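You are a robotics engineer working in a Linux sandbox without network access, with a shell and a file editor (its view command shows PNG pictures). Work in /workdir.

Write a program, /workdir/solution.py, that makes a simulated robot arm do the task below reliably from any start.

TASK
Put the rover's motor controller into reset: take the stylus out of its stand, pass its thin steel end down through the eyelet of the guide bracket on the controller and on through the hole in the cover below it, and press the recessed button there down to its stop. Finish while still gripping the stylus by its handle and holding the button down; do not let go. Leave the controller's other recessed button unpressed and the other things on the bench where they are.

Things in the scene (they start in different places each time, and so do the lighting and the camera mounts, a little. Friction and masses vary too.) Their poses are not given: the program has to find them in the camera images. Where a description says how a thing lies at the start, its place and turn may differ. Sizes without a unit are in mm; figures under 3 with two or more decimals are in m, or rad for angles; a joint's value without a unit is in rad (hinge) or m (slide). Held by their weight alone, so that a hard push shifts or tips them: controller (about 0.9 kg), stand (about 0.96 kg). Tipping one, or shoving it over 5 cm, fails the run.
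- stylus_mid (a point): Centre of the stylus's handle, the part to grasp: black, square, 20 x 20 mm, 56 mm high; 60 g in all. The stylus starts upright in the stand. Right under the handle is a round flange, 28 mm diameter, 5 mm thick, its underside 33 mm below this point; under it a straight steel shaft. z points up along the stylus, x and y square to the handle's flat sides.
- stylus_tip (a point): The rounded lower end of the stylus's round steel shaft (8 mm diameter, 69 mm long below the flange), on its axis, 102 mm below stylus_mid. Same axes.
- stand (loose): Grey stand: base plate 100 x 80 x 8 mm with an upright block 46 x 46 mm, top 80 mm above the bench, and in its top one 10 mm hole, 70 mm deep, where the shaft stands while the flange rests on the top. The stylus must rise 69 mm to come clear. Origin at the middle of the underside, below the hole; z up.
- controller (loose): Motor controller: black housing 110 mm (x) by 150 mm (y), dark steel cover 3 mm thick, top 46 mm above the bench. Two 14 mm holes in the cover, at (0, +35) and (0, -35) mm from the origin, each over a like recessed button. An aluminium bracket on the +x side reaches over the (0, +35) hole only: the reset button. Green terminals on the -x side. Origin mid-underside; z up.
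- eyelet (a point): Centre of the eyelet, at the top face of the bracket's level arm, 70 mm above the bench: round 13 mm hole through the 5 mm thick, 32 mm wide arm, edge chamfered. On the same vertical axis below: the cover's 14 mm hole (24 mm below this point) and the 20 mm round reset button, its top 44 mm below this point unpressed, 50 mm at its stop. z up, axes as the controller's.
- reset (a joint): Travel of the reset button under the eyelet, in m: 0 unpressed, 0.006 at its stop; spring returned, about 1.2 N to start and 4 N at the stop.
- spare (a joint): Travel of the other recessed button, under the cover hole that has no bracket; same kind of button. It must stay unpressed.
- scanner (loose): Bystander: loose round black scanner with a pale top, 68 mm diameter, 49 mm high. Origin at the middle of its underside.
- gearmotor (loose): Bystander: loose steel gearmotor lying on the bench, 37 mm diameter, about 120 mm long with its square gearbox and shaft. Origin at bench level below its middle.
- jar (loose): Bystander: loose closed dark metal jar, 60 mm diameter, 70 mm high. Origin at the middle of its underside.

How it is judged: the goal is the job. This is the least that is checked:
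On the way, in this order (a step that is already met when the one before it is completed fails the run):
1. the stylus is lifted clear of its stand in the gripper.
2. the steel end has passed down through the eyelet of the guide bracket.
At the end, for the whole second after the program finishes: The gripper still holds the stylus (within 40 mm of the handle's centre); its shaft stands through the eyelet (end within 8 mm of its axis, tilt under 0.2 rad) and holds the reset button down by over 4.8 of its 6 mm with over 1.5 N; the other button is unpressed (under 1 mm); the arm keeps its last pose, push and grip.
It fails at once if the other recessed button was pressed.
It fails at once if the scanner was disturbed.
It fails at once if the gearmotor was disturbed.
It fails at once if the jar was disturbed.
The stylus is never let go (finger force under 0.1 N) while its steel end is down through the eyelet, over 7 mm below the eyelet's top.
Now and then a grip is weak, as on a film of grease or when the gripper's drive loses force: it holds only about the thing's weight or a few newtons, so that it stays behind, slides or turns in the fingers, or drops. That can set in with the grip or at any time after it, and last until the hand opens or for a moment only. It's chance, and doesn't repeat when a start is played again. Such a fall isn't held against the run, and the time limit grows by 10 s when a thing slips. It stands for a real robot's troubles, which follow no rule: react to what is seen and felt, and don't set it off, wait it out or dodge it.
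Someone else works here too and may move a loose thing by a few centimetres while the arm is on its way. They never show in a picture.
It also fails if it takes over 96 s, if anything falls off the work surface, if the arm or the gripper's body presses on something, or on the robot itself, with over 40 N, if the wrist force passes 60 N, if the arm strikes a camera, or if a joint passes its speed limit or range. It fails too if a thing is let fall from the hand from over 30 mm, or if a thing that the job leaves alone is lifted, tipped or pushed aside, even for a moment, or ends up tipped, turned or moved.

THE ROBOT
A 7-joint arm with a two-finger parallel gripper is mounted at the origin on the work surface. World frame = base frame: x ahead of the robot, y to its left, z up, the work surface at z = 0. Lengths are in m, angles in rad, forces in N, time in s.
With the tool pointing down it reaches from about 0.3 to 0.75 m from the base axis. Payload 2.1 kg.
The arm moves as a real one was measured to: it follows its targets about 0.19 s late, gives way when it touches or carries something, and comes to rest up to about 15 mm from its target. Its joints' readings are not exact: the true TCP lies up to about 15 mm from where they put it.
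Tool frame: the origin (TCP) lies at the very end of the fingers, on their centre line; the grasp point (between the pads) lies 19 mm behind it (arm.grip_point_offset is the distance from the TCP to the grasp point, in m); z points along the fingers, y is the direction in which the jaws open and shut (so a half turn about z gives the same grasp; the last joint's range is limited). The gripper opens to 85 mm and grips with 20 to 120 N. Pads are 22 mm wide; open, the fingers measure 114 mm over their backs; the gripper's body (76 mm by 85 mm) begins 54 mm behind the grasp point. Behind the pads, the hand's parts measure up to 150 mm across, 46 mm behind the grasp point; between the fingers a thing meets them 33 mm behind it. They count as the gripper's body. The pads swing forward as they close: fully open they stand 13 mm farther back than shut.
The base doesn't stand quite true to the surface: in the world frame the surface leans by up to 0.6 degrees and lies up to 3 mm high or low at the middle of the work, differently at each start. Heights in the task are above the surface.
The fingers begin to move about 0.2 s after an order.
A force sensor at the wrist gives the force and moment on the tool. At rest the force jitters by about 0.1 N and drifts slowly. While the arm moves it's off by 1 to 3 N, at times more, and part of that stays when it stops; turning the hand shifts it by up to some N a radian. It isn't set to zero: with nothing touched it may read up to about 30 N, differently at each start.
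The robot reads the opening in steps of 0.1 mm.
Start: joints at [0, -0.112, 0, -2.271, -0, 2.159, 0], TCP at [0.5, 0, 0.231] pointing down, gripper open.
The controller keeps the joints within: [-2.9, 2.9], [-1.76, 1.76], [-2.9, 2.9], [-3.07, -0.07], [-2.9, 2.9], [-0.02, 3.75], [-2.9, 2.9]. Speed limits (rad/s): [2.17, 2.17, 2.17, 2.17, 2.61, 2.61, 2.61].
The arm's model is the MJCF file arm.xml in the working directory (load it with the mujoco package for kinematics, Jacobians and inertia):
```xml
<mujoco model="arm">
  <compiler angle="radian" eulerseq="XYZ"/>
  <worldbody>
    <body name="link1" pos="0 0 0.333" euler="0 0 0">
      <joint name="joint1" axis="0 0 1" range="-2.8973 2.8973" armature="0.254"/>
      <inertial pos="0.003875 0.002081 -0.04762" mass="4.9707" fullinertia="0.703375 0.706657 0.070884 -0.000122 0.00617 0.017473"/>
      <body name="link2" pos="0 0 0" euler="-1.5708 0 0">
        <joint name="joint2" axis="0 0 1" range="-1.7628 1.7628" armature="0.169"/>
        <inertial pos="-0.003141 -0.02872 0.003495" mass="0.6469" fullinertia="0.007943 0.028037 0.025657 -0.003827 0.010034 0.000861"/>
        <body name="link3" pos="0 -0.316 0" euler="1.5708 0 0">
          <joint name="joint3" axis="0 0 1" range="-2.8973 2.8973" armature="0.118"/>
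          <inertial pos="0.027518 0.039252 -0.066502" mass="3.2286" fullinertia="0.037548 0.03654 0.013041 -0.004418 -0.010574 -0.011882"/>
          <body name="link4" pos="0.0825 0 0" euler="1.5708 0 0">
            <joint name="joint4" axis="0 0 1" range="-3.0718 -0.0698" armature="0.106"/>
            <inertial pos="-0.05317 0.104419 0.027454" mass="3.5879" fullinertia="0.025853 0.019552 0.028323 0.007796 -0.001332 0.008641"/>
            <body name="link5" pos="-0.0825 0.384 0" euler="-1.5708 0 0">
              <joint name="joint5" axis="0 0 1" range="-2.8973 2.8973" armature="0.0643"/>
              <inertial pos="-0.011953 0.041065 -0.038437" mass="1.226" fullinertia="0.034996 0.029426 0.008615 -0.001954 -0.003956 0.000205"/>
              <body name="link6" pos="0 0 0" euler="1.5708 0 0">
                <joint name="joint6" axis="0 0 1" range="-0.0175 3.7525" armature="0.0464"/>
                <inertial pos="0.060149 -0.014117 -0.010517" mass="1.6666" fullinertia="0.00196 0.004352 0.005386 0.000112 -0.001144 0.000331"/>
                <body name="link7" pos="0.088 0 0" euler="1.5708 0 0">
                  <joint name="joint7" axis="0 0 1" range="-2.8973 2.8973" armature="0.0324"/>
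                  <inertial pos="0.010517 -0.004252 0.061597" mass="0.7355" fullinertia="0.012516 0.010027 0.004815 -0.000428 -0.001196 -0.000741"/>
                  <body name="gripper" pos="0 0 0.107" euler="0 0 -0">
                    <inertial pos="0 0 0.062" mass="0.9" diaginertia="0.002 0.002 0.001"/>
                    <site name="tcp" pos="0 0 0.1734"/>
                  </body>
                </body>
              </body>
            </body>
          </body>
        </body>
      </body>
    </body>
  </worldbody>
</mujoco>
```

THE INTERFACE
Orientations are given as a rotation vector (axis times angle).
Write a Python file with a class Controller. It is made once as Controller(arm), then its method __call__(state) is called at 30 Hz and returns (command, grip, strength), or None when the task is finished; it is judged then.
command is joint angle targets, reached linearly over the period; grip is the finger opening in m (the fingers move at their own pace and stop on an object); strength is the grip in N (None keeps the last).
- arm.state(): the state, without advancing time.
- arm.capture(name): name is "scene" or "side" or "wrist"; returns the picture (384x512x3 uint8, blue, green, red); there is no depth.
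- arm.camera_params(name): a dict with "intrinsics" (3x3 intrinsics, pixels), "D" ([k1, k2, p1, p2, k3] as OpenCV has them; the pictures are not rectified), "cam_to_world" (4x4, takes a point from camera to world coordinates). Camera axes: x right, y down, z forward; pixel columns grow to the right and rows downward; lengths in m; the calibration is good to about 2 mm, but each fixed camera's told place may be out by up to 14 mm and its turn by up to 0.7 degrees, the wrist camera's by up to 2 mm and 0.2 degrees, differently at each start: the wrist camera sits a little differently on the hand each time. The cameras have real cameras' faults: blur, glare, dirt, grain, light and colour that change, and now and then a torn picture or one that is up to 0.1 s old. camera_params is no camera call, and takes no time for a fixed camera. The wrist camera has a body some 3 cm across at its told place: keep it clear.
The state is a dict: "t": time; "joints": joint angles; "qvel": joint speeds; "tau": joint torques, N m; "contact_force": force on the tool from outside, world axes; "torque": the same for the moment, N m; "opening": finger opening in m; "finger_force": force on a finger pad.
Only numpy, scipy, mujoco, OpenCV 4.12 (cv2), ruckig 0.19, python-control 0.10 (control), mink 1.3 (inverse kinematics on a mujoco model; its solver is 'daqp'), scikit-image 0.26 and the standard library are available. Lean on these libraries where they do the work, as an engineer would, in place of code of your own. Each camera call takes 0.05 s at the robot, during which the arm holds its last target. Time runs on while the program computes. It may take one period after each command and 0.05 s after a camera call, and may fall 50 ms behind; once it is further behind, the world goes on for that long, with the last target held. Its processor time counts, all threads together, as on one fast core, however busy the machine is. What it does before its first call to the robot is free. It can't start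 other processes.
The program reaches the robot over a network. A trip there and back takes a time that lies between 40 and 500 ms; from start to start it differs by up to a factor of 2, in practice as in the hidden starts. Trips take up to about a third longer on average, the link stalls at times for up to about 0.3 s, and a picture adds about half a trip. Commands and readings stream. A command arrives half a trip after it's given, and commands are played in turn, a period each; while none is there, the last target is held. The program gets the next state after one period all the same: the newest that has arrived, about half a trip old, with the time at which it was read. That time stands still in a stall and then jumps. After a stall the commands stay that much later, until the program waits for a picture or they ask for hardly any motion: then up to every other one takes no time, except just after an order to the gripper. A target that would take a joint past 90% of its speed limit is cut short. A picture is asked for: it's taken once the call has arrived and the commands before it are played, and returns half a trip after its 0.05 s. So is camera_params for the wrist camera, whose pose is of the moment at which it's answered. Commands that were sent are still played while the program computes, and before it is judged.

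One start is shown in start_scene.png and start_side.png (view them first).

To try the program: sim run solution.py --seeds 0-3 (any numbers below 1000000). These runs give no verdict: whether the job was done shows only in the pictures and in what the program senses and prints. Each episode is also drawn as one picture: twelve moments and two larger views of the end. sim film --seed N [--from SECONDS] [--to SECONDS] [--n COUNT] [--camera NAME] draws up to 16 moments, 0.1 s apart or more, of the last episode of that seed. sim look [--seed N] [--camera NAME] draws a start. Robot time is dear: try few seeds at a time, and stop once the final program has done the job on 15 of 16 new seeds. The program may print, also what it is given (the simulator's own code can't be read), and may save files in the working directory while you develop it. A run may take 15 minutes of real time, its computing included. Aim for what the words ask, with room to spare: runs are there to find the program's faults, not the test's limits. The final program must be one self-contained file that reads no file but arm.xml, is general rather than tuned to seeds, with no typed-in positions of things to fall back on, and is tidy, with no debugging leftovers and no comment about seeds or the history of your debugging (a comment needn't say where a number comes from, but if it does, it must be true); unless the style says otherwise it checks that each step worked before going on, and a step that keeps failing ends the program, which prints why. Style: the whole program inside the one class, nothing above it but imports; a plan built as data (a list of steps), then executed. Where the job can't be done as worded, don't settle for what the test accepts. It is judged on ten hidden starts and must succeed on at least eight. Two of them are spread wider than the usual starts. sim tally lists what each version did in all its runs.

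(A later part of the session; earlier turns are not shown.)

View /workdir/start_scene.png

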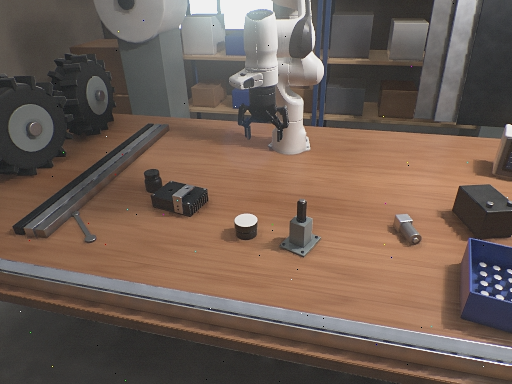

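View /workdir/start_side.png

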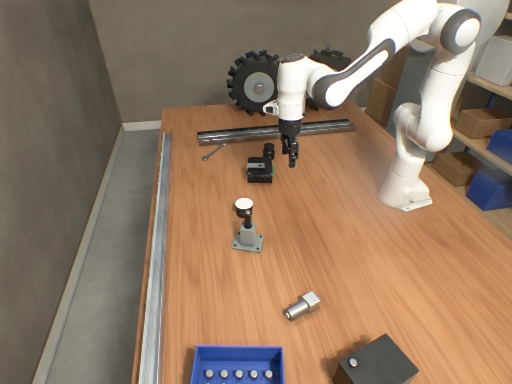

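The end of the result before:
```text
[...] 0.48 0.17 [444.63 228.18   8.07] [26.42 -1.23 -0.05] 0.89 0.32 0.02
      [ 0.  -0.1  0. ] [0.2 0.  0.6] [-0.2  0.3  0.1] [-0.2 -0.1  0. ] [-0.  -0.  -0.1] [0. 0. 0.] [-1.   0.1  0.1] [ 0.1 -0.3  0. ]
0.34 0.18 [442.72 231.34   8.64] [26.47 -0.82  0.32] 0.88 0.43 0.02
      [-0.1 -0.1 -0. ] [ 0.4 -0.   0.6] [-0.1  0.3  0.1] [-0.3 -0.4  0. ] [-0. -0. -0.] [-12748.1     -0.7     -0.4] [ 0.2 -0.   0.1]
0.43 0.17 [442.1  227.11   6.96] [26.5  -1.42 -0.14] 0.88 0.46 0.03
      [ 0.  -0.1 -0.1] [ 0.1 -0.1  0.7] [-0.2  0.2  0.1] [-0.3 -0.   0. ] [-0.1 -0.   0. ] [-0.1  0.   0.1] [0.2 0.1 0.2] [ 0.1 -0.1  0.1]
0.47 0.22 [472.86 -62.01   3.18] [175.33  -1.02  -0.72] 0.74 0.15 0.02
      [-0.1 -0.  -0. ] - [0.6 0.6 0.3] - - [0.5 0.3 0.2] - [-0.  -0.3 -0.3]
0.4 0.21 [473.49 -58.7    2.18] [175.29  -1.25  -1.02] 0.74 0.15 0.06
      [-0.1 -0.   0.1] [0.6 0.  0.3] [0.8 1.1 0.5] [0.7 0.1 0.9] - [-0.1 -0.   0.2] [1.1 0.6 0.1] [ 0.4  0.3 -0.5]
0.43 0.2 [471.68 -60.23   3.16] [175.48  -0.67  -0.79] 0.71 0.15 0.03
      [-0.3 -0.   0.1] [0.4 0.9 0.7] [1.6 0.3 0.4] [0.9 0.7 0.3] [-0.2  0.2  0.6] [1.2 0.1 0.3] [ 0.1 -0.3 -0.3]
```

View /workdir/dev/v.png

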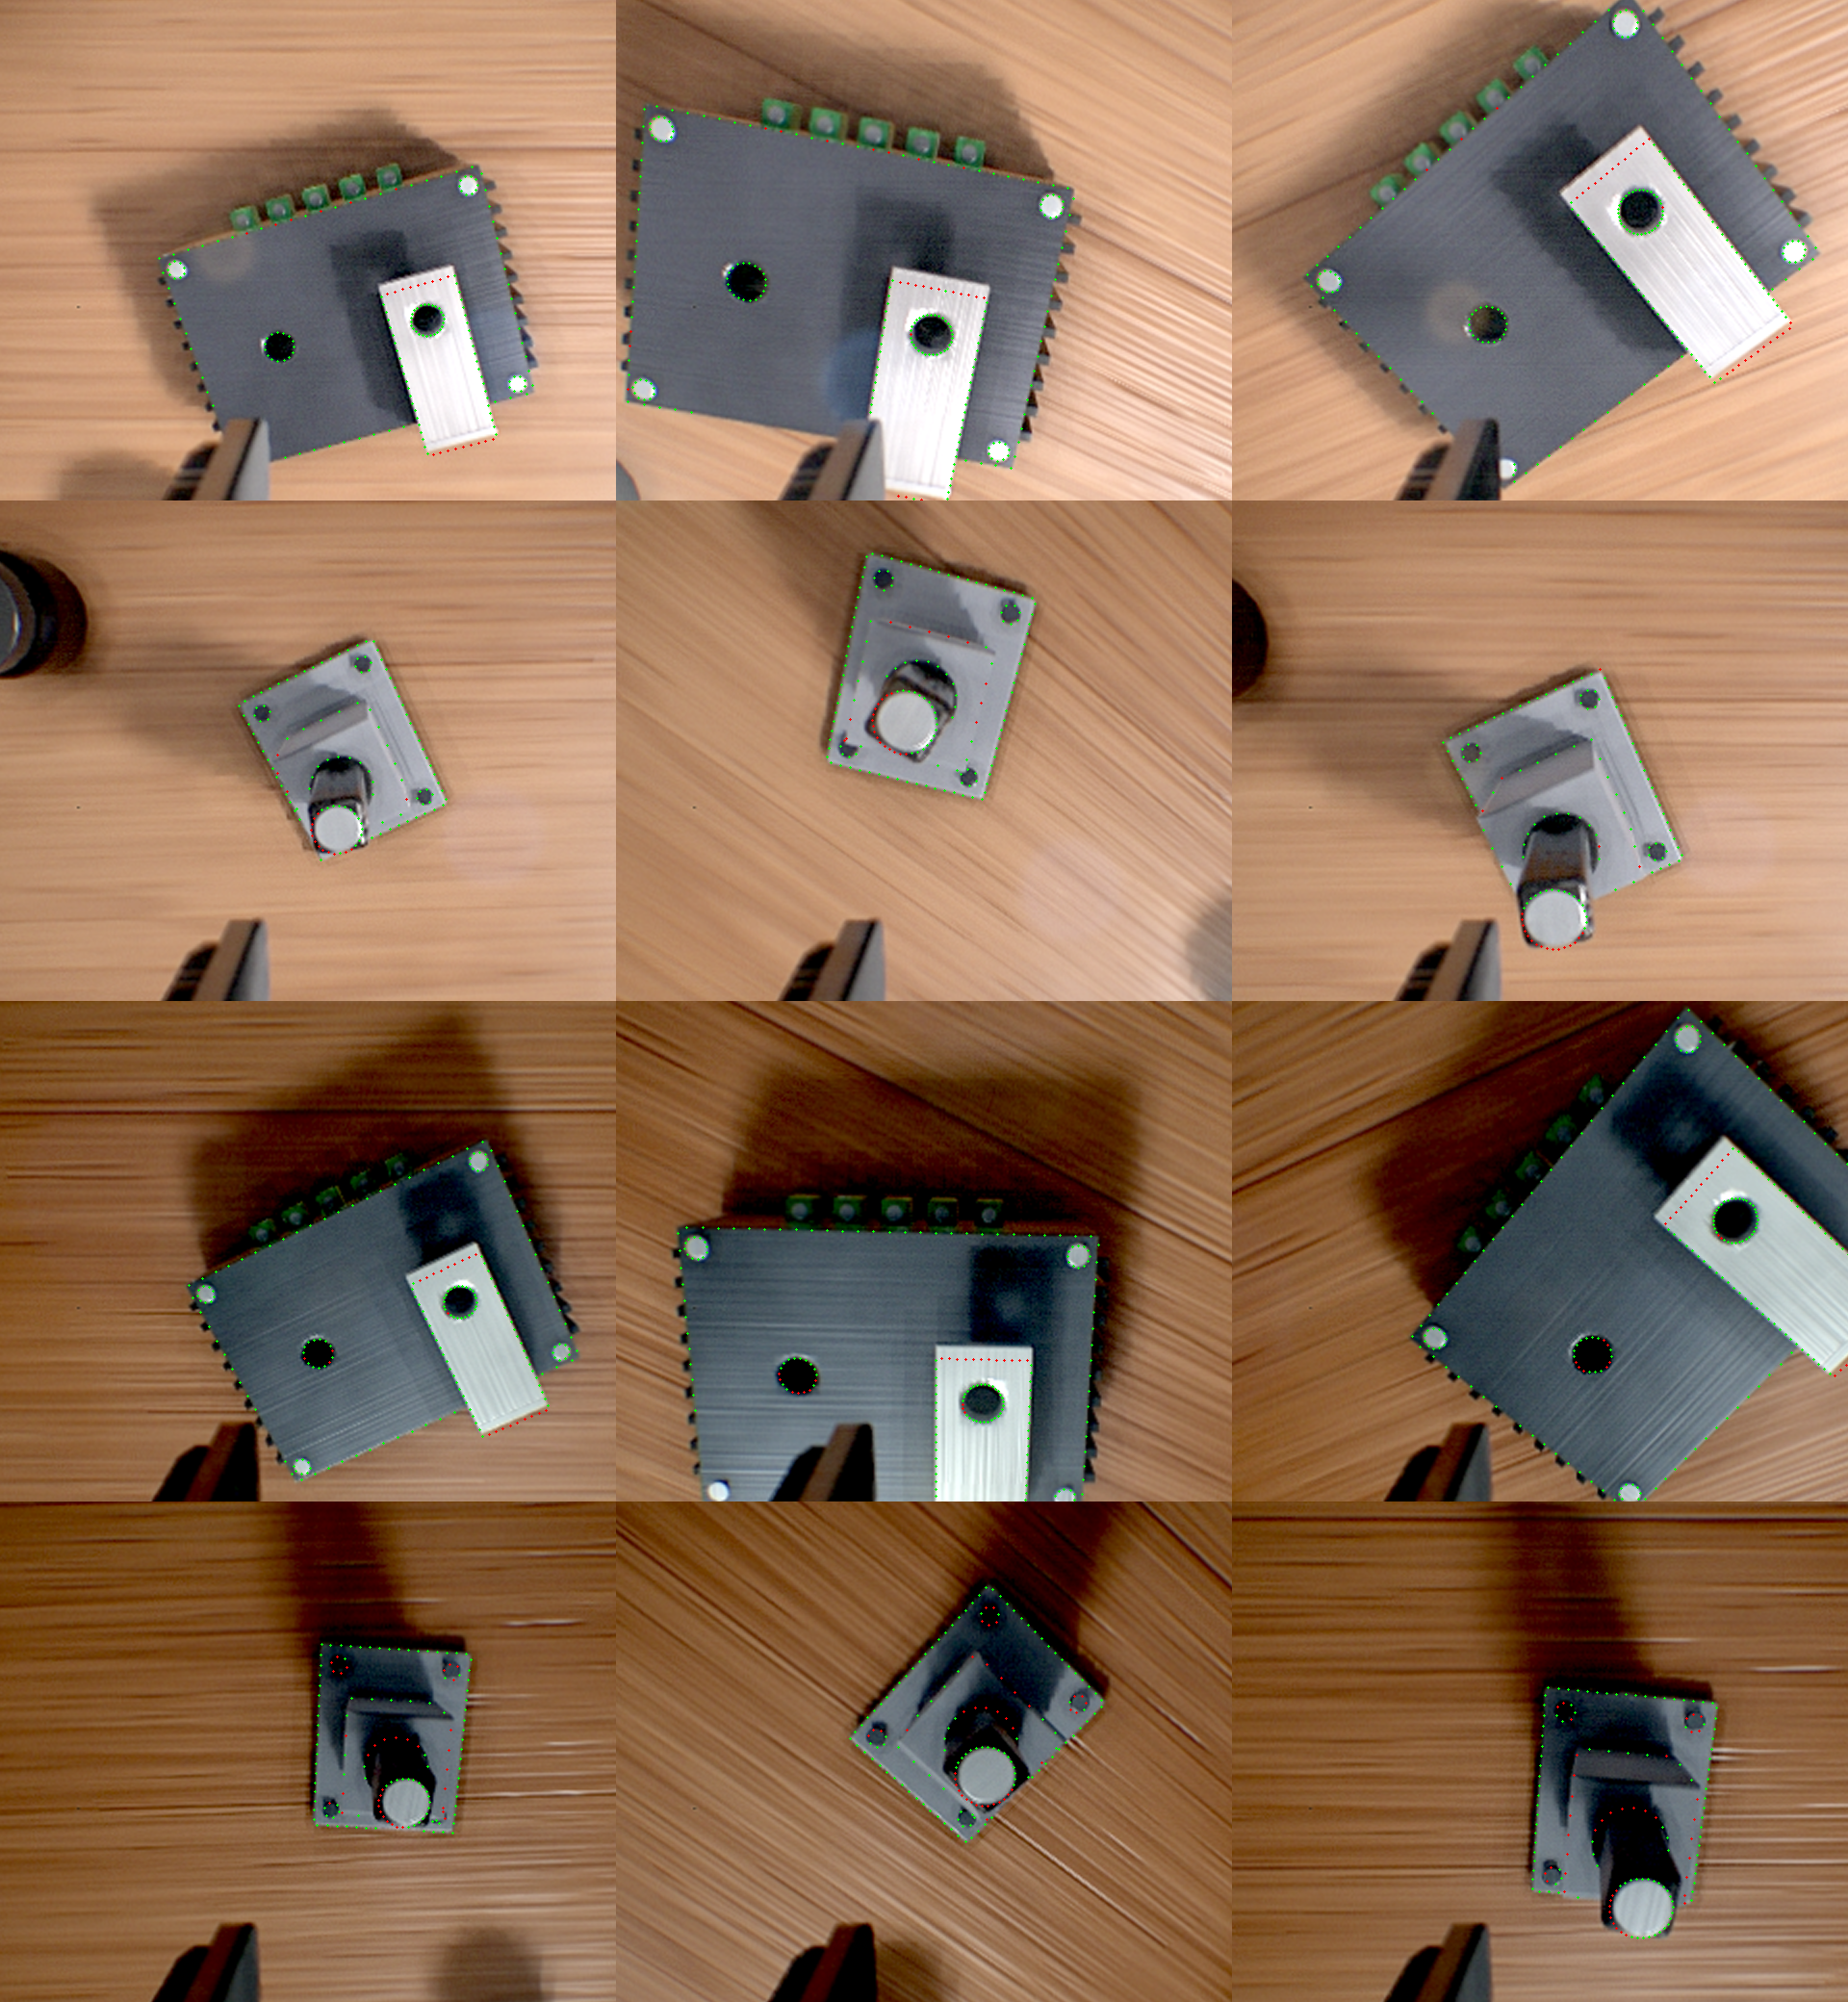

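```bash
cd /workdir; cat > solution.py <<'E'
import itertools
from collections import Counter, deque
from types import SimpleNamespace

import cv2
import mink
import mujoco
import numpy as np
import ruckig
from scipy.interpolate import CubicSpline
from scipy.optimize import least_squares
from scipy.spatial.transform import Rotation


class Controller:
    """Takes the stylus from its stand and holds the reset button down with it.

    The fixed cameras say roughly where things are; outlines fitted to wrist pictures say
    exactly where they are from the hand. Poses are 4x4 matrices in m. Shapes are written in mm.
    """

    PERIOD = 1 / 30
    TRIES = 4
    OPEN = 0.085
    STRENGTH = 80.0

    # The arm's servo: springs and dampers at the joints and at the flange, and dry friction.
    JOINT_SPRING = np.diag([40.0, 30, 50, 25, 35, 25, 10])
    JOINT_DAMPER = np.diag([4.0, 6, 5, 5, 3, 2, 1])
    FLANGE_SPRING = np.diag([400.0, 400, 400, 15, 15, 15])
    FLANGE_DAMPER = np.diag([37.0, 37, 37, 2, 2, 2])
    FRICTION = np.array([0.75, 1.0, 0.75, 0.75, 0.7, 0.75, 0.33])
    SAG_WEIGHT = 1.8

    # Places in the things' own frames.
    TIP = np.array([0, 0, -0.102])
    SEAT = np.array([0, 0, 0.113])
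    MOUTH = {"stand": np.array([0, 0, 0.080]), "controller": np.array([0, 0.035, 0.070])}
    STOP_DEPTH = 0.050

    def __init__(self, arm):
        cv2.setNumThreads(1)
        self.arm = arm
        self.model = mujoco.MjModel.from_xml_path("arm.xml")
        self.data = mujoco.MjData(self.model)
        self.configuration = mink.Configuration(self.model)
        self.limits = [mink.ConfigurationLimit(self.model, min_distance_from_limits=0.08)]
        self.blocks, self.shapes = self.build_shapes()

        self.state = self.command = self.reference = self.home = None
        self.grip = self.OPEN
        self.sense = np.zeros(7)        # the way each joint is being driven against its friction
        self.trim = np.zeros((2, 7))    # learnt friction error, backward and forward
        self.push = np.zeros(3)         # force the stylus's tip is to exert
        self.forces = deque(maxlen=4)
        self.force_zero = np.zeros(3)
        self.wrist = self.mount = None
        self.candidates = {}            # rough places from the fixed cameras, best first
        self.poses = {}                 # exact poses from the wrist camera
        self.held = None                # the stylus's pose in the tool frame

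        # Each step names, for each way it can fail, the steps that mend it and where to resume.
        self.plan = [
            ("survey", self.survey, {"not seen": ([self.stand_back], "survey")}),
            ("find stand", self.find_stand, {"not seen": ([self.stand_back], "survey")}),
            ("grasp", self.grasp, {"not seen": ([self.let_go], "find stand"),
                                   "blocked": ([self.let_go], "find stand"),
                                   "bad grip": ([self.let_go], "find stand")}),
            ("lift", self.lift, {"lost": ([self.let_go], "find stand")}),
            ("find controller", self.find_controller, {}),
            ("aim", self.aim, {"not seen": ([], "find controller")}),
            ("insert", self.insert, {"blocked": ([self.withdraw], "find controller")}),
            ("press", self.press, {"not at the stop": ([self.withdraw], "find controller")}),
        ]
        self.execution = self.execute()

    def __call__(self, state):
        self.state = state
        self.forces.append(state["contact_force"])
        try:
            next(self.execution)
        except StopIteration:
            return None
        return self.command, self.grip, self.STRENGTH

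    def execute(self):
        """Runs the plan. A step yields once a period and returns None, or how it failed."""
        self.home = self.reference = np.array(self.state["joints"])
        self.wrist = self.arm.camera_params("wrist")
        self.mount = np.linalg.inv(self.tool()) @ self.wrist["cam_to_world"]
        names = [name for name, _, _ in self.plan]
        failures = Counter()
        index = 0
        while index < len(self.plan):
            name, action, remedies = self.plan[index]
            fault = yield from action()
            print(f"{self.state['t']:5.1f} s  {name}: {fault or 'done'}")
            if fault is None:
                index += 1
                continue
            failures[name] += 1
            if fault not in remedies or failures[name] >= self.TRIES:
                print(f"Giving up: '{name}' failed {failures[name]} time(s), last with: {fault}")
                return
            mends, resume = remedies[fault]
            for mend in mends:
                yield from mend()
            index = names.index(resume)

    # ------------------------------------------------------------------ steps

    def survey(self):
        """Ranks places for the stand and the controller by what both fixed cameras see."""
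        yield from self.pause(self.PERIOD)
        views = [self.fixed_view(name) for name in ("scene", "side")]
        for thing in self.blocks:
            first, second = (self.sightings(view, thing) for view in views)
            pairs = [(a + b, (p + q) / 2) for a, p in first for b, q in second
                     if np.linalg.norm(p - q) < 0.07]
            ranked = sorted(pairs + first + second, key=lambda sighting: -sighting[0])
            places = []
            for _, place in ranked:
                if all(np.linalg.norm(place - other) > 0.06 for other in places):
                    places.append(place)
            if not places:
                return "not seen"
            self.candidates[thing] = places[:2]

    def find_stand(self):
        for place in self.candidates["stand"]:
            yield from self.move(self.pointing_down(place + (0.02, 0.01, 0.23)))
            picture = yield from self.look()
            if self.locate(picture, "stand"):
                return None
        return "not seen"

    def grasp(self):
        """Comes down around the handle in stages, measuring anew at each, and grips it."""
        stylus = self.poses["stand"] @ self.pose(self.SEAT)
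        yield from self.move(self.pointing_down(stylus[:3, 3] + (0, 0, 0.045)))
        picture = yield from self.look()
        if not self.locate(picture, "stand"):
            return "not seen"
        stylus = self.fit_handle(picture, self.poses["stand"] @ self.pose(self.SEAT))
        if stylus is None:
            return "not seen"
        seat = np.linalg.inv(self.poses["stand"]) @ stylus
        around = self.pointing_down((0, 0, -self.arm.grip_point_offset))
        yield from self.move(stylus @ self.pose((0, 0, 0.055)) @ around)
        yield from self.rest()
        self.tare()
        for _ in range(self.TRIES):
            if not (yield from self.move(stylus @ around, speed=0.07, guard=8)):
                return "blocked"
            picture = yield from self.look()
            if not self.track(picture, "stand"):
                return "not seen"
            stylus = self.poses["stand"] @ seat
            if np.linalg.norm((stylus @ around - self.tool())[:3, 3]) < 0.002:
                break
        yield from self.set_grip(0)
        if not 0.017 < self.state["opening"] < 0.022:
            return "bad grip"
        self.held = np.linalg.inv(around)
        self.held[[0, 2], 3] = (np.linalg.inv(self.tool()) @ stylus)[[0, 2], 3]

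    def lift(self):
        picture = yield from self.look()
        self.fit_held(picture)
        rise = self.poses["stand"][:3, 2] * 0.095
        yield from self.move(self.pose(rise) @ self.tool(), speed=0.08)
        picture = yield from self.look()
        self.fit_held(picture)

    def find_controller(self):
        for place in self.candidates["controller"]:
            yield from self.move(self.pointing_down(place + (0.045, 0.02, 0.2)))
            picture = yield from self.look()
            self.fit_held(picture)
            if self.locate(picture, "controller"):
                return None
        return "not seen"

    def aim(self):
        """Brings the tip to just over the eyelet, with both seen in the same picture."""
        for _ in range(self.TRIES):
            yield from self.move(self.tip_over("controller", 0.012))
            picture = yield from self.look()
            self.fit_held(picture)
            if not self.track(picture, "controller"):
                return "not seen"
            if np.linalg.norm(self.tip_from("controller")[:2]) < 0.001:
                break

    def insert(self):
        self.tare()
        free = yield from self.move(self.tip_over("controller", -0.036), speed=0.03, guard=7)
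        picture = yield from self.look(learn=False)
        self.fit_held(picture)
        self.track(picture, "controller")
        if not free or self.tip_from("controller")[2] > -0.028:
            return "blocked"

    def press(self):
        axis = self.poses["controller"][:3, 2]
        yield from self.move(self.tip_over("controller", -self.STOP_DEPTH), speed=0.03)
        for force in (3, 6, 9, 12):
            self.push = -axis * force
            yield from self.pause(0.5)
            picture = yield from self.look(learn=False)
            self.track(picture, "controller")
            self.tip_from("controller")

    def withdraw(self):
        self.push = np.zeros(3)
        rise = self.poses["controller"][:3, 2] * (0.025 - self.tip_from("controller")[2])
        yield from self.move(self.pose(rise) @ self.tool(), speed=0.06)

    def let_go(self):
        self.held = None
        yield from self.set_grip(self.OPEN)
        above = self.tool()
        above[2, 3] = max(above[2, 3], 0.18)
        yield from self.move(above)

    def stand_back(self):
        yield from self.move(self.pose((-0.1, 0, 0.15)) @ self.tool(self.home))
        yield from self.rest()

    # ------------------------------------------------------------------ geometry

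    @staticmethod
    def pose(position=(0, 0, 0), turn=(0, 0, 0)):
        pose = np.eye(4)
        pose[:3, :3] = cv2.Rodrigues(np.array(turn, float))[0]
        pose[:3, 3] = position
        return pose

    def pointing_down(self, position):
        return self.pose(position, (np.pi, 0, 0))

    @staticmethod
    def apply(matrix, points):
        return points @ matrix[:3, :3].T + matrix[:3, 3]

    def project(self, projection, points):
        rays = self.apply(projection, points)
        return rays[..., :2] / rays[..., 2:]

    def tool(self, joints=None):
        """The tool's pose for the given joints, or for those last read."""
        self.data.qpos[:] = self.state["joints"] if joints is None else joints
        mujoco.mj_fwdPosition(self.model, self.data)
        pose = self.pose(self.data.site("tcp").xpos)
        pose[:3, :3] = self.data.site("tcp").xmat.reshape(3, 3)
        return pose

    def tip_from(self, thing):
        """Where the held stylus's tip is from the mouth of the thing's hole, in its axes."""
        stylus = np.linalg.inv(self.poses[thing]) @ self.tool() @ self.held
        return self.apply(stylus, self.TIP) - self.MOUTH[thing]

    def tip_over(self, thing, height):
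        """The tool pose that puts the stylus on the hole's axis, its tip at the given height."""
        hole = self.poses[thing] @ self.pose(self.MOUTH[thing])
        stylus = self.tool(self.reference) @ self.held
        upright, _ = Rotation.align_vectors(hole[:3, 2], stylus[:3, 2])
        stylus[:3, :3] = upright.as_matrix() @ stylus[:3, :3]
        stylus[:3, 3] = self.apply(hole, (0, 0, height) - self.TIP)
        return stylus @ np.linalg.inv(self.held)

    # ------------------------------------------------------------------ motion

    def solve(self, goal, joints):
        """Inverse kinematics, starting from the given joints."""
        self.configuration.update(joints)
        reach = mink.FrameTask("tcp", "site", position_cost=1.0, orientation_cost=0.3)
        reach.set_target(mink.SE3.from_matrix(goal))
        calm = mink.DampingTask(self.model, cost=[0.01, 0.01, 0.05, 0.01, 0.01, 0.01, 0.01])
        for _ in range(20):
            if np.abs(reach.compute_error(self.configuration)).max() < 2e-5:
                break
            step = mink.solve_ik(self.configuration, [reach, calm], 1.0, "daqp", limits=self.limits)
            self.configuration.integrate_inplace(step, 1.0)
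        return self.configuration.q

    def jacobian(self, point):
        jacobian = np.zeros((6, 7))
        hand = self.model.body("gripper").id
        mujoco.mj_jac(self.model, self.data, jacobian[:3], jacobian[3:], point, hand)
        return jacobian

    def drive(self, sense, velocity=np.zeros(7), acceleration=np.zeros(7)):
        """Sets the joint targets ahead of the reference by what the servo's springs must supply."""
        self.sense += np.clip(sense - self.sense, -0.4, 0.4)
        tool = self.tool(self.reference)
        flange = self.jacobian(self.data.body("gripper").xpos)
        self.stiffness = self.JOINT_SPRING + flange.T @ self.FLANGE_SPRING @ flange
        damping = self.JOINT_DAMPER + flange.T @ self.FLANGE_DAMPER @ flange
        torque = np.zeros(7)
        mujoco.mj_mulM(self.model, self.data, torque, acceleration)
        torque += damping @ velocity
        torque += self.sense * (self.FRICTION + np.where(self.sense < 0, *self.trim))
        torque += self.jacobian((tool @ self.mount)[:3, 3].copy())[2] * self.SAG_WEIGHT
        if self.held is not None:
            tip = self.apply(tool @ self.held, self.TIP)
            torque += self.jacobian(tip)[:3].T @ (self.push + (0, 0, 0.6))
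        target = self.reference + np.linalg.solve(self.stiffness, torque)
        self.command = np.clip(target, *(self.model.jnt_range + (0.02, -0.02)).T)

    def line(self, goal, joints):
        """Joint waypoints along the straight line to the goal, and the line's length."""
        start = self.tool(joints)
        shift = goal[:3, 3] - start[:3, 3]
        turn = Rotation.from_matrix(start[:3, :3].T @ goal[:3, :3]).as_rotvec()
        length = max(np.linalg.norm(shift), 0.25 * np.linalg.norm(turn), 1e-4)
        waypoints = [joints]
        for share in np.linspace(0, 1, 2 + int(length / 0.03))[1:]:
            between = self.pose(share * shift) @ start @ self.pose(turn=share * turn)
            waypoints.append(self.solve(between, waypoints[-1]))
        return np.array(waypoints), length

    def move(self, goal, speed=0.3, guard=np.inf):
        """Moves the tool in a line. Stops, returning False, at a force over the guard."""
        waypoints, length = self.line(goal, self.reference)
        knots = np.linspace(0, length, len(waypoints))
        path = CubicSpline(knots, waypoints)
        request, timing = ruckig.InputParameter(1), ruckig.Trajectory(1)
        request.target_position = [length]
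        request.max_velocity = [min(speed, 1.2 / max(np.abs(path(knots, 1)).max(), 1))]
        request.max_acceleration, request.max_jerk = [0.6], [2.5]
        ruckig.Ruckig(1).calculate(request, timing)
        for time in np.arange(-2 * self.PERIOD, timing.duration + 0.2, self.PERIOD):
            (done,), (rate,), (gain,) = timing.at_time(np.clip(time, 0, timing.duration))
            slope = path(done, 1)
            self.reference = path(done)
            self.drive(np.clip(slope * length / 0.001, -1, 1), slope * rate,
                       slope * gain + path(done, 2) * rate ** 2)
            yield
            if np.linalg.norm(self.force()) > guard:
                self.reference = np.array(self.state["joints"])
                yield from self.pause(0.2)
                return False
        return True

    def pause(self, seconds):
        for _ in range(round(seconds / self.PERIOD)):
            self.drive(0)
            yield

    def rest(self, learn=True, call=None):
        """Waits until the arm is still. A camera call returns only once the commands are played."""
        for _ in range(self.TRIES):
            answer = (call or self.arm.camera_params)("wrist")
            for _ in range(self.forces.maxlen):
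                yield
            if np.abs(self.state["qvel"]).max() < 0.015:
                break
        joints = np.array(self.state["joints"])
        if learn:
            shortfall = self.sense * (self.stiffness @ (self.reference - joints))
            driven = np.array([self.sense < -0.99, self.sense > 0.99])
            self.trim = np.clip(self.trim + 0.5 * shortfall * driven,
                                -0.4 * self.FRICTION, 0.4 * self.FRICTION)
        self.reference = joints
        return answer

    def set_grip(self, opening):
        self.grip = opening
        yield from self.pause(0.5)
        yield from self.rest(learn=False)
        for _ in range(15):
            before = self.state
            yield from self.pause(0.13)
            fresh = self.state["t"] - before["t"] > 0.06
            if fresh and abs(self.state["opening"] - before["opening"]) < 0.0003:
                break

    def tare(self):
        self.force_zero = np.mean(self.forces, axis=0)

    def force(self):
        return np.mean(self.forces, axis=0) - self.force_zero

    # ------------------------------------------------------------------ shapes

    @staticmethod
    def box(x, y, z):
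        return np.array(list(itertools.product(x, y, z))) / 1000

    @staticmethod
    def rings(x, y, heights, radius):
        angles = np.linspace(0, 2 * np.pi, 32, endpoint=False)
        return np.array([(x + radius * np.cos(angle), y + radius * np.sin(angle), z)
                         for z in heights for angle in angles]) / 1000

    def build_shapes(self):
        """Things as lists of convex parts, each part hiding those before it.

        Blocks, for the fixed cameras, are (corners, is dark). Shapes, for the wrist camera, are
        (corners, 1 if brighter than its ground, -1 if darker, else 0, pixels between samples).
        """
        box, rings = self.box, self.rings
        corners = list(itertools.product((-1, 1), (-1, 1)))
        blocks = {
            "stand": [(box((-50, 50), (-40, 40), (0, 8)), 0),
                      (box((-23, 23), (-23, 23), (8, 80)), 0),
                      (box((-11, 11), (-11, 11), (80, 141)), 1)],
            "controller": [(box((-55, 55), (-78, 78), (0, 46)), 1),
                           (box((55, 60), (19, 51), (0, 65)), 0),
                           (box((-20, 60), (19, 51), (65, 70)), 0)],
        }
        shaft = [rings(0, 0, [-98 - 4 * np.sin(a)], 4 * np.cos(a)) for a in np.linspace(0, 1.5, 7)]
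        handle = [rings(7 * a, 7 * b, [-28, 26.5], 3) for a, b in corners]
        shapes = {
            "stand": [(box((-50, 50), (-40, 40), [8]), 0, 5),
                      *[(rings(40 * a, 30 * b, [11], 4.5), -1, 4) for a, b in corners],
                      (box((-23, 23), (-23, 23), (8, 80)), 0, 10),
                      (rings(0, 0, [80, 85], 14), -1, 6),
                      (rings(0, 0, [85, 141], 12), -1, None),
                      (rings(0, 0, [142], 8.6), 1, 3)],
            "controller": [(box((-55, 55), (-75, 75), [46]), 0, 8),
                           (rings(0, -35, [46], 7), -1, 3),
                           *[(rings(48 * a, 68 * b, [48], 4), 1, 3) for a, b in corners],
                           (box((-20, 59.5), (19, 51), [70]), 1, 4),
                           (rings(0, 35, [69.5], 7), -1, 2)],
            "stylus": [(np.vstack([rings(0, 0, [-33], 4), *shaft]), 0, 1.5),
                       (rings(0, 0, [-33, -28], 14), -1, 3),
                       (np.vstack(handle), -1, 3),
                       (rings(0, 0, [29], 8.6), 1, 3)],
        }
        return blocks, shapes

    # ------------------------------------------------------------------ fixed cameras

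    def fixed_view(self, name):
        """A fixed camera's picture as three maps: not bench, dark thing, light thing."""
        camera = self.arm.camera_params(name)
        image = cv2.undistort(self.arm.capture(name), camera["intrinsics"], camera["D"])
        projection = camera["intrinsics"] @ np.linalg.inv(camera["cam_to_world"])[:3]
        smooth = cv2.GaussianBlur(cv2.medianBlur(image, 3), (0, 0), 0.8).astype(np.float32) + 4
        in_reach = self.box(range(300, 750, 25), range(-400, 400, 25), [0])
        pixels = self.project(projection, in_reach).astype(np.float32)[None]
        bench = np.median(cv2.remap(smooth, pixels, None, cv2.INTER_NEAREST)[0], axis=0)
        warmth = np.log(smooth[..., 2] / smooth[..., 0]) / np.log(bench[2] / bench[0])
        foreign = np.clip((0.75 - warmth) / 0.35, 0, 1)
        dark = np.clip((0.75 - smooth[..., 1] / bench[1]) / 0.3, 0, 1)
        maps = np.dstack([foreign, foreign * dark, foreign * (1 - dark)])
        return SimpleNamespace(maps=maps, projection=projection)

    def sightings(self, view, thing):
        """Matches drawings of the thing, cell by cell over the arm's reach: [(score, place)]."""
        blocks, found = self.blocks[thing], []
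        yaws = np.radians(range(0, 180 if thing == "stand" else 360, 30))
        for centre in self.box(range(300, 801, 125), range(-500, 501, 125), [0]):
            if np.linalg.norm(centre) > 0.85:
                continue
            cell = self.project(view.projection, centre + self.box((-65, 65), (-65, 65), [0]))
            reach = np.ceil(np.ptp(cell, axis=0) / 2).astype(int)
            matches = []
            for yaw in yaws:
                projection = view.projection @ self.pose(centre, (0, 0, yaw))
                outlines = np.array([self.project(projection, corners) for corners, _ in blocks])
                corner = np.floor(outlines.min(axis=(0, 1))) - 5
                size = (outlines.max(axis=(0, 1)) + 6 - corner).astype(int)
                drawing = np.zeros((size[1], size[0], 3), np.float32)
                for outline, (_, dark) in zip(outlines, blocks):
                    hull = cv2.convexHull(((outline - corner) * 16).astype(np.int32))
                    cv2.fillConvexPoly(drawing, hull, (1, dark, 1 - dark), shift=4)
                window = cv2.warpAffine(view.maps, np.c_[np.eye(2), reach - corner],
                                        tuple(size + 2 * reach), flags=cv2.INTER_NEAREST)
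                if window[..., 0].sum() < 0.4 * drawing[..., 0].sum():
                    break
                likeness = cv2.matchTemplate(window, drawing, cv2.TM_CCOEFF_NORMED)
                matches.append(cv2.minMaxLoc(likeness)[1::2])
                if max(matches)[0] < 0.25:
                    break
            if matches and max(matches)[0] > 0.3:
                score, shift = max(matches)
                pixel = self.project(view.projection, centre) + shift - reach
                found.append((score, self.on_bench(view.projection, pixel)))
        return found

    @staticmethod
    def on_bench(projection, pixel):
        x, y, scale = np.linalg.solve(projection[:, [0, 1, 3]], [*pixel, 1])
        return np.array([x, y, 0]) / scale

    # ------------------------------------------------------------------ wrist camera

    def look(self, learn=True):
        """Takes a wrist picture with the arm at rest."""
        image = yield from self.rest(learn, self.arm.capture)
        return self.prepare(image)

    def prepare(self, image):
        intrinsics = self.wrist["intrinsics"]
        image = cv2.undistort(image, intrinsics, self.wrist["D"])
        tone = cv2.GaussianBlur(np.sqrt(image.astype(np.float32) + 4), (0, 0), 0.8)
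        from_tool = intrinsics @ np.linalg.inv(self.mount)[:3]
        hidden = np.ones(image.shape[:2], np.uint8)
        hidden[6:-6, 8:-8] = 0
        half = 500 * self.state["opening"]
        end = 1 - 13 * (half / 42.5) ** 2
        hand = [self.box((-25, 25), (-75, 75), (-100, -60))]
        for side in (-1, 1):
            hand.append(self.box((-13, 13), (side * (half - 2), side * (half + 12)), (-55, end)))
            hand.append(self.box((-16, 16), (side * half, side * (half + 30)), (-80, end - 25)))
        return SimpleNamespace(tone=tone, hidden=self.covered(hidden, from_tool, hand),
                               projection=from_tool @ np.linalg.inv(self.tool()))

    def covered(self, hidden, projection, solids):
        """The mask with the solids' silhouettes added."""
        hidden = hidden.copy()
        for corners in solids:
            pixels = np.rint(self.project(projection, corners)).astype(np.int32)
            cv2.fillConvexPoly(hidden, cv2.convexHull(pixels), 1)
        return hidden

    def outline(self, picture, parts, pose):
        """Visible outline samples: points on the thing, outward normals in the picture, signs."""
        projection, hidden, samples = picture.projection @ pose, picture.hidden, []
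        for corners, sign, spacing in reversed(parts):
            if spacing:
                pixels = self.project(projection, corners)
                ring = cv2.convexHull(pixels.astype(np.float32), returnPoints=False)[:, 0]
                ring = np.r_[ring, ring[0]]
                sides = np.diff(pixels[ring], axis=0)
                lengths = np.linalg.norm(sides, axis=1)
                run = np.r_[0, np.cumsum(lengths)]
                count = max(int(run[-1] / spacing), 4)
                along = (np.arange(count) + 0.5) * run[-1] / count
                side = np.searchsorted(run, along) - 1
                points = np.column_stack([np.interp(along, run, c) for c in corners[ring].T])
                normals = sides[side, ::-1] * (1, -1) / lengths[side, None]
                at = self.project(projection, points).astype(np.float32)[None]
                shown = cv2.remap(hidden, at, None, cv2.INTER_NEAREST, borderValue=1)[0] == 0
                samples.append(np.c_[points, normals, np.full(count, sign)][shown])
            hidden = self.covered(hidden, projection, [corners])
        samples = np.vstack(samples)
        return samples[:, :3], samples[:, 3:5], samples[:, 5]

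    @staticmethod
    def edges(picture, pixels, normals, signs, reach):
        """For each sample, the distance along its normal to the best edge, and a weight."""
        offsets = np.arange(-reach - 1, reach + 1.01, 0.5)
        at = (pixels[:, None] + offsets[:, None] * normals[:, None]).astype(np.float32)
        across = cv2.remap(picture.tone, at, None, cv2.INTER_CUBIC, borderMode=cv2.BORDER_REPLICATE)
        fall = across[:, :-2] - across[:, 2:]
        grey, hue = fall.mean(axis=2), np.abs(fall[..., 2] - fall[..., 0])
        contrast = np.where(signs[:, None] == 0, 0.5 * np.abs(grey) + hue, signs[:, None] * grey)
        before, here, after = contrast[:, :-2], contrast[:, 1:-1], contrast[:, 2:]
        offsets = offsets[2:-2]
        peaks = here * ((here > before) & (here >= after) & (here > 0.12))
        best = np.arange(len(peaks)), (peaks * np.exp(-0.7 * (offsets / reach) ** 2)).argmax(axis=1)
        subpixel = 0.25 * (before - after)[best] / np.minimum(before - 2 * here + after, -1e-3)[best]
        return offsets[best[1]] + subpixel, np.minimum(peaks[best] / 0.5, 1)

    def fit(self, picture, parts, guess, doubt, reaches=(6, 4, 2, 2)):
        """Pulls the outline onto the picture's edges: the pose, and the share that lies on one.

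        doubt is the guess's standard deviation along and about each of its axes.
        """
        def moved(change):
            return guess @ self.pose(change[:3] * doubt[:3], change[3:] * doubt[3:])

        def misses(change):
            shift = self.project(picture.projection @ moved(change), points) - pixels
            return (shift * normals).sum(axis=1) - distances

        def residuals(change):
            miss = misses(change) * 4 / reach
            return np.r_[0.6 * weights * np.sign(miss) * np.sqrt(np.log1p(miss ** 2)), change]

        change = np.zeros(6)
        for reach in reaches:
            points, normals, signs = self.outline(picture, parts, moved(change))
            if len(points) < 15:
                return guess, 0.0
            pixels = self.project(picture.projection @ moved(change), points)
            distances, weights = self.edges(picture, pixels, normals, signs, reach)
            change = least_squares(residuals, change, method="lm", max_nfev=60).x
        return moved(change), np.mean((weights > 0) * np.exp(-misses(change) ** 2))

    def search(self, picture, parts, guesses, reach):
        """Slides each guess over the bench to where edge directions agree best; best first."""
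        dx, dy = (cv2.Sobel(picture.tone, cv2.CV_32F, *d, scale=1 / 8) for d in ((1, 0), (0, 1)))
        xx, yy, xy = (dx * dx).sum(axis=2), (dy * dy).sum(axis=2), (dx * dy).sum(axis=2)
        field = np.dstack([xx - yy, 2 * xy]) * ((picture.hidden == 0) / (xx + yy + 0.2))[..., None]
        field = cv2.GaussianBlur(field, (0, 0), 1.5)
        steps = range(-reach, reach + 1, 3)
        shifts = self.box(steps, steps, [0])
        slides = (shifts @ picture.projection[:, :3].T).astype(np.float32)
        whole = SimpleNamespace(projection=picture.projection, hidden=0 * picture.hidden)
        found = []
        for guess in guesses:
            points, normals, _ = (a[::2] for a in self.outline(whole, parts, guess))
            if len(points) < 15:
                continue
            rays = self.apply(picture.projection @ guess, points).astype(np.float32)
            u, v, depth = (slides[:, k, None] + rays[:, k] for k in range(3))
            seen = cv2.remap(field, u / depth, v / depth, cv2.INTER_NEAREST)
            nx, ny = normals.astype(np.float32).T
            scores = np.einsum("ijk,jk", seen, np.c_[nx * nx - ny * ny, 2 * nx * ny]) / len(nx)
            found.append((scores.max(), self.pose(shifts[scores.argmax()]) @ guess))
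        return [pose for _, pose in sorted(found, key=lambda match: -match[0])]

    def past_stylus(self, picture):
        """The picture with the held stylus masked out too."""
        if self.held is None:
            return picture
        solids = [corners for corners, _, _ in self.shapes["stylus"]]
        hidden = self.covered(picture.hidden, picture.projection @ self.tool() @ self.held, solids)
        return SimpleNamespace(**{**vars(picture), "hidden": cv2.dilate(hidden, np.ones((5, 5)))})

    def track(self, picture, thing, guesses=None):
        """Updates the thing's pose from near its last one, or from the guesses; True if seen."""
        picture = self.past_stylus(picture)
        doubt = (0.01, 0.01, 0.01, 0.008, 0.008, 0.1)
        fits = [self.fit(picture, self.shapes[thing], guess, doubt)
                for guess in guesses or [self.poses[thing]]]
        pose, support = max(fits, key=lambda fit: fit[1])
        if support < 0.5:
            return False
        self.poses[thing] = pose
        self.candidates[thing] = [pose[:3, 3] * (1, 1, 0)]
        return True

    def locate(self, picture, thing):
        """Finds the thing where it last was, or else anywhere near the middle of the picture."""
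        if thing in self.poses and self.track(picture, thing):
            return True
        middle = self.on_bench(picture.projection, self.wrist["intrinsics"][:2, 2])
        place = min(self.candidates[thing], key=lambda place: np.linalg.norm(place - middle))
        yaws = np.radians(range(0, 180 if thing == "stand" else 360, 4))
        guesses = [self.pose(place, (0, 0, yaw)) for yaw in yaws]
        matches = self.search(self.past_stylus(picture), self.shapes[thing], guesses, 69)
        return self.track(picture, thing, matches[:4])

    def fit_handle(self, picture, guess):
        """The standing stylus's pose, its x the flat side nearest the world's; None if unseen."""
        heading = np.arctan2(guess[1, 0], guess[0, 0])
        doubt = (0.001, 0.001, 0.0003, 0.003, 0.003, 0.2)
        fits = [self.fit(picture, self.shapes["stylus"][1:],
                         guess @ self.pose(turn=(0, 0, yaw - heading)), doubt, (3, 2, 2))
                for yaw in np.radians(range(-38, 45, 15))]
        pose, support = max(fits, key=lambda fit: fit[1])
        return pose if support > 0.35 else None

    def fit_held(self, picture):
        doubt = (0.002, 0.002, 0.002, 0.003, 0.02, 0.003)
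        pose, support = self.fit(picture, self.shapes["stylus"][:2], self.tool() @ self.held, doubt)
        self.held = np.linalg.inv(self.tool()) @ pose
E
cat > dev/tail.py <<'E'

import pickle, time
Base = Controller
class Controller(Base):
    def __init__(s, arm):
        np.set_printoptions(precision=1, suppress=True, linewidth=200)
        s.log=[]; s.shots=[]; s.fixed=[]
        class A:
            def __getattr__(_, k): return getattr(arm,k)
            def capture(_, n):
                im=arm.capture(n)
                if n!='wrist': s.fixed.append((n,im,arm.camera_params(n),s.state['t']))
                return im
        super().__init__(A())
    def __call__(s, st):
        try: r=super().__call__(st)
        except Exception:
            import traceback; traceback.print_exc(); print(traceback.format_exc()); r=None
        if r is not None: s.log.append((dict(st),s.command.copy(),s.reference.copy()))
        if st['t']>95+getattr(s,'extra',0): print('DEV: out of time'); r=None
        if r is None: s.dump()
        return r
    def dump(s):
        key='%.2f'%(s.mount[0,3]*1e5)
        print('KEY',key)
        pickle.dump(dict(log=s.log,shots=s.shots,fixed=s.fixed,wrist=s.wrist,mount=s.mount),open(f'dev/runs/{TAG}_{key}.pkl','wb'))
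    def prepare(s, im):
        s.shots.append(dict(im=im,state=dict(s.state),held=None if s.held is None else s.held.copy(),poses=dict(s.poses),fits=[]))
        return super().prepare(im)
    def fit(s, pic, parts, guess, *a, **k):
        r=super().fit(pic,parts,guess,*a,**k)
        if s.shots: s.shots[-1]['fits'].append((parts,guess,r))
        return r
    def tip_from(s, th):
        r=super().tip_from(th)
        if VERB: print('      tip',round(s.state['t'],1),r*1000,'F',s.force(),'held',s.held[:3,3]*1000,'ff',round(s.state['finger_force'],1),round(s.state['opening']*1000,1))
        return r
E
cat > dev/run.sh <<'E'
#!/bin/bash
# usage: run.sh TAG SEEDS VERB [extra.py]
cd /workdir; mkdir -p dev/runs; (cat solution.py; echo "TAG='$1'; VERB=$3"; cat dev/tail.py $4) > dev/try.py; sim run dev/try.py --seeds $2 | tee dev/runs/$1.txt
python - <<P
import re,os
for b in re.split(r'(?m)^(?=seed \d+:)',open('dev/runs/$1.txt').read()):
    m=re.match(r'seed (\d+):',b); k=re.search(r'KEY (\S+)',b)
    if m and k: os.rename(f'dev/runs/$1_{k[1]}.pkl',f'dev/runs/$1_s{m[1]}.pkl')
P
E
chmod +x dev/run.sh
cat > dev/off.py <<'E'
import sys; sys.path.insert(0,'/workdir')
import pickle,numpy as np,cv2
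from solution import Controller
np.set_printoptions(precision=2,suppress=True,linewidth=200)
def load(n):
    r=pickle.load(open(f'/workdir/dev/runs/{n}.pkl','rb')); c=Controller(None); c.wrist=r['wrist']; c.mount=r['mount']; return r,c
def setup(c,s):
    c.state=s['state']; c.held=s['held']; c.poses=dict(s['poses']); return c.prepare(s['im'])
def draw(c,s,pic,fits,f=2,crop=(0,0,512,384)):
    im=cv2.undistort(s['im'],c.wrist['intrinsics'],c.wrist['D']); x,y,w,h=crop
    big=cv2.resize((255*(im[y:y+h,x:x+w]/255)**.6).astype(np.uint8),None,fx=f,fy=f,interpolation=cv2.INTER_CUBIC)
    for k in cv2.findContours(pic.hidden,cv2.RETR_LIST,cv2.CHAIN_APPROX_SIMPLE)[0]: cv2.polylines(big,[((k-(x,y)+.5)*f).astype(np.int32)],True,(255,100,0))
    for parts,T in fits:
        for p in c.project(pic.projection@T,c.outline(pic,parts,T)[0]): cv2.circle(big,tuple(np.rint((p-(x,y)+.5)*f-.5).astype(int)),1,(0,255,0) if len(parts)>5 else (0,0,255),-1)
    cv2.putText(big,'%.1f'%s['state']['t'],(5,20),0,.6,(0,255,255),2); return big
def best(s):
    b={}
    for parts,g,(T,q) in s['fits']:
        if q>b.get(len(parts),(0,0,-1))[2]: b[len(parts)]=(parts,T,q)
    return list(b.values())
def sheet(t,n,name='v'):
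    t=t+[t[0]*0]*(-len(t)%n); cv2.imwrite(f'/workdir/dev/{name}.png',np.vstack([np.hstack(t[i:i+n]) for i in range(0,len(t),n)]))
if __name__=='__main__':
    tiles=[]
    for n in sys.argv[1:]:
        r,c=load(n)
        for i,s in enumerate(r['shots']):
            pic=setup(c,s); b=best(s); tiles.append(draw(c,s,pic,[x[:2] for x in b],1))
            print(i,round(s['state']['t'],1),[(len(p),str((T if len(p)>5 else np.linalg.inv(c.tool())@T)[:3,3]*1000),str(T[:2,2]*57.3),round(float(q),2)) for p,T,q in b])
    sheet(tiles[:20],4)
E
python - <<'E'
import sys; sys.path.insert(0,'/workdir')
import numpy as np,time
from solution import Controller
c=Controller(None); c.reference=np.array([0,-.112,0,-2.271,0,2.159,0]); c.mount=c.pose((-.07,0,-.14)); c.forces.append(np.zeros(3))
t=time.process_time(); n=0; cs=[]
for _ in c.move(c.pointing_down((.6,.3,.2))): cs.append(c.command)
print(len(cs),time.process_time()-t,c.tool(c.reference)[:3,3],c.reference,np.abs(np.diff(cs,axis=0)).max(0)*30)
E
```

```text
62 0.00998976099999993 [0.59999466 0.29999662 0.19999862] [ 0.44967381  0.42280689  0.01643249 -1.6354027  -0.00763958  2.05816334
  0.46823531] [0.45471912 0.59718975 0.03805044 0.7877138  0.17591611 0.31856472
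 0.53349854]
```

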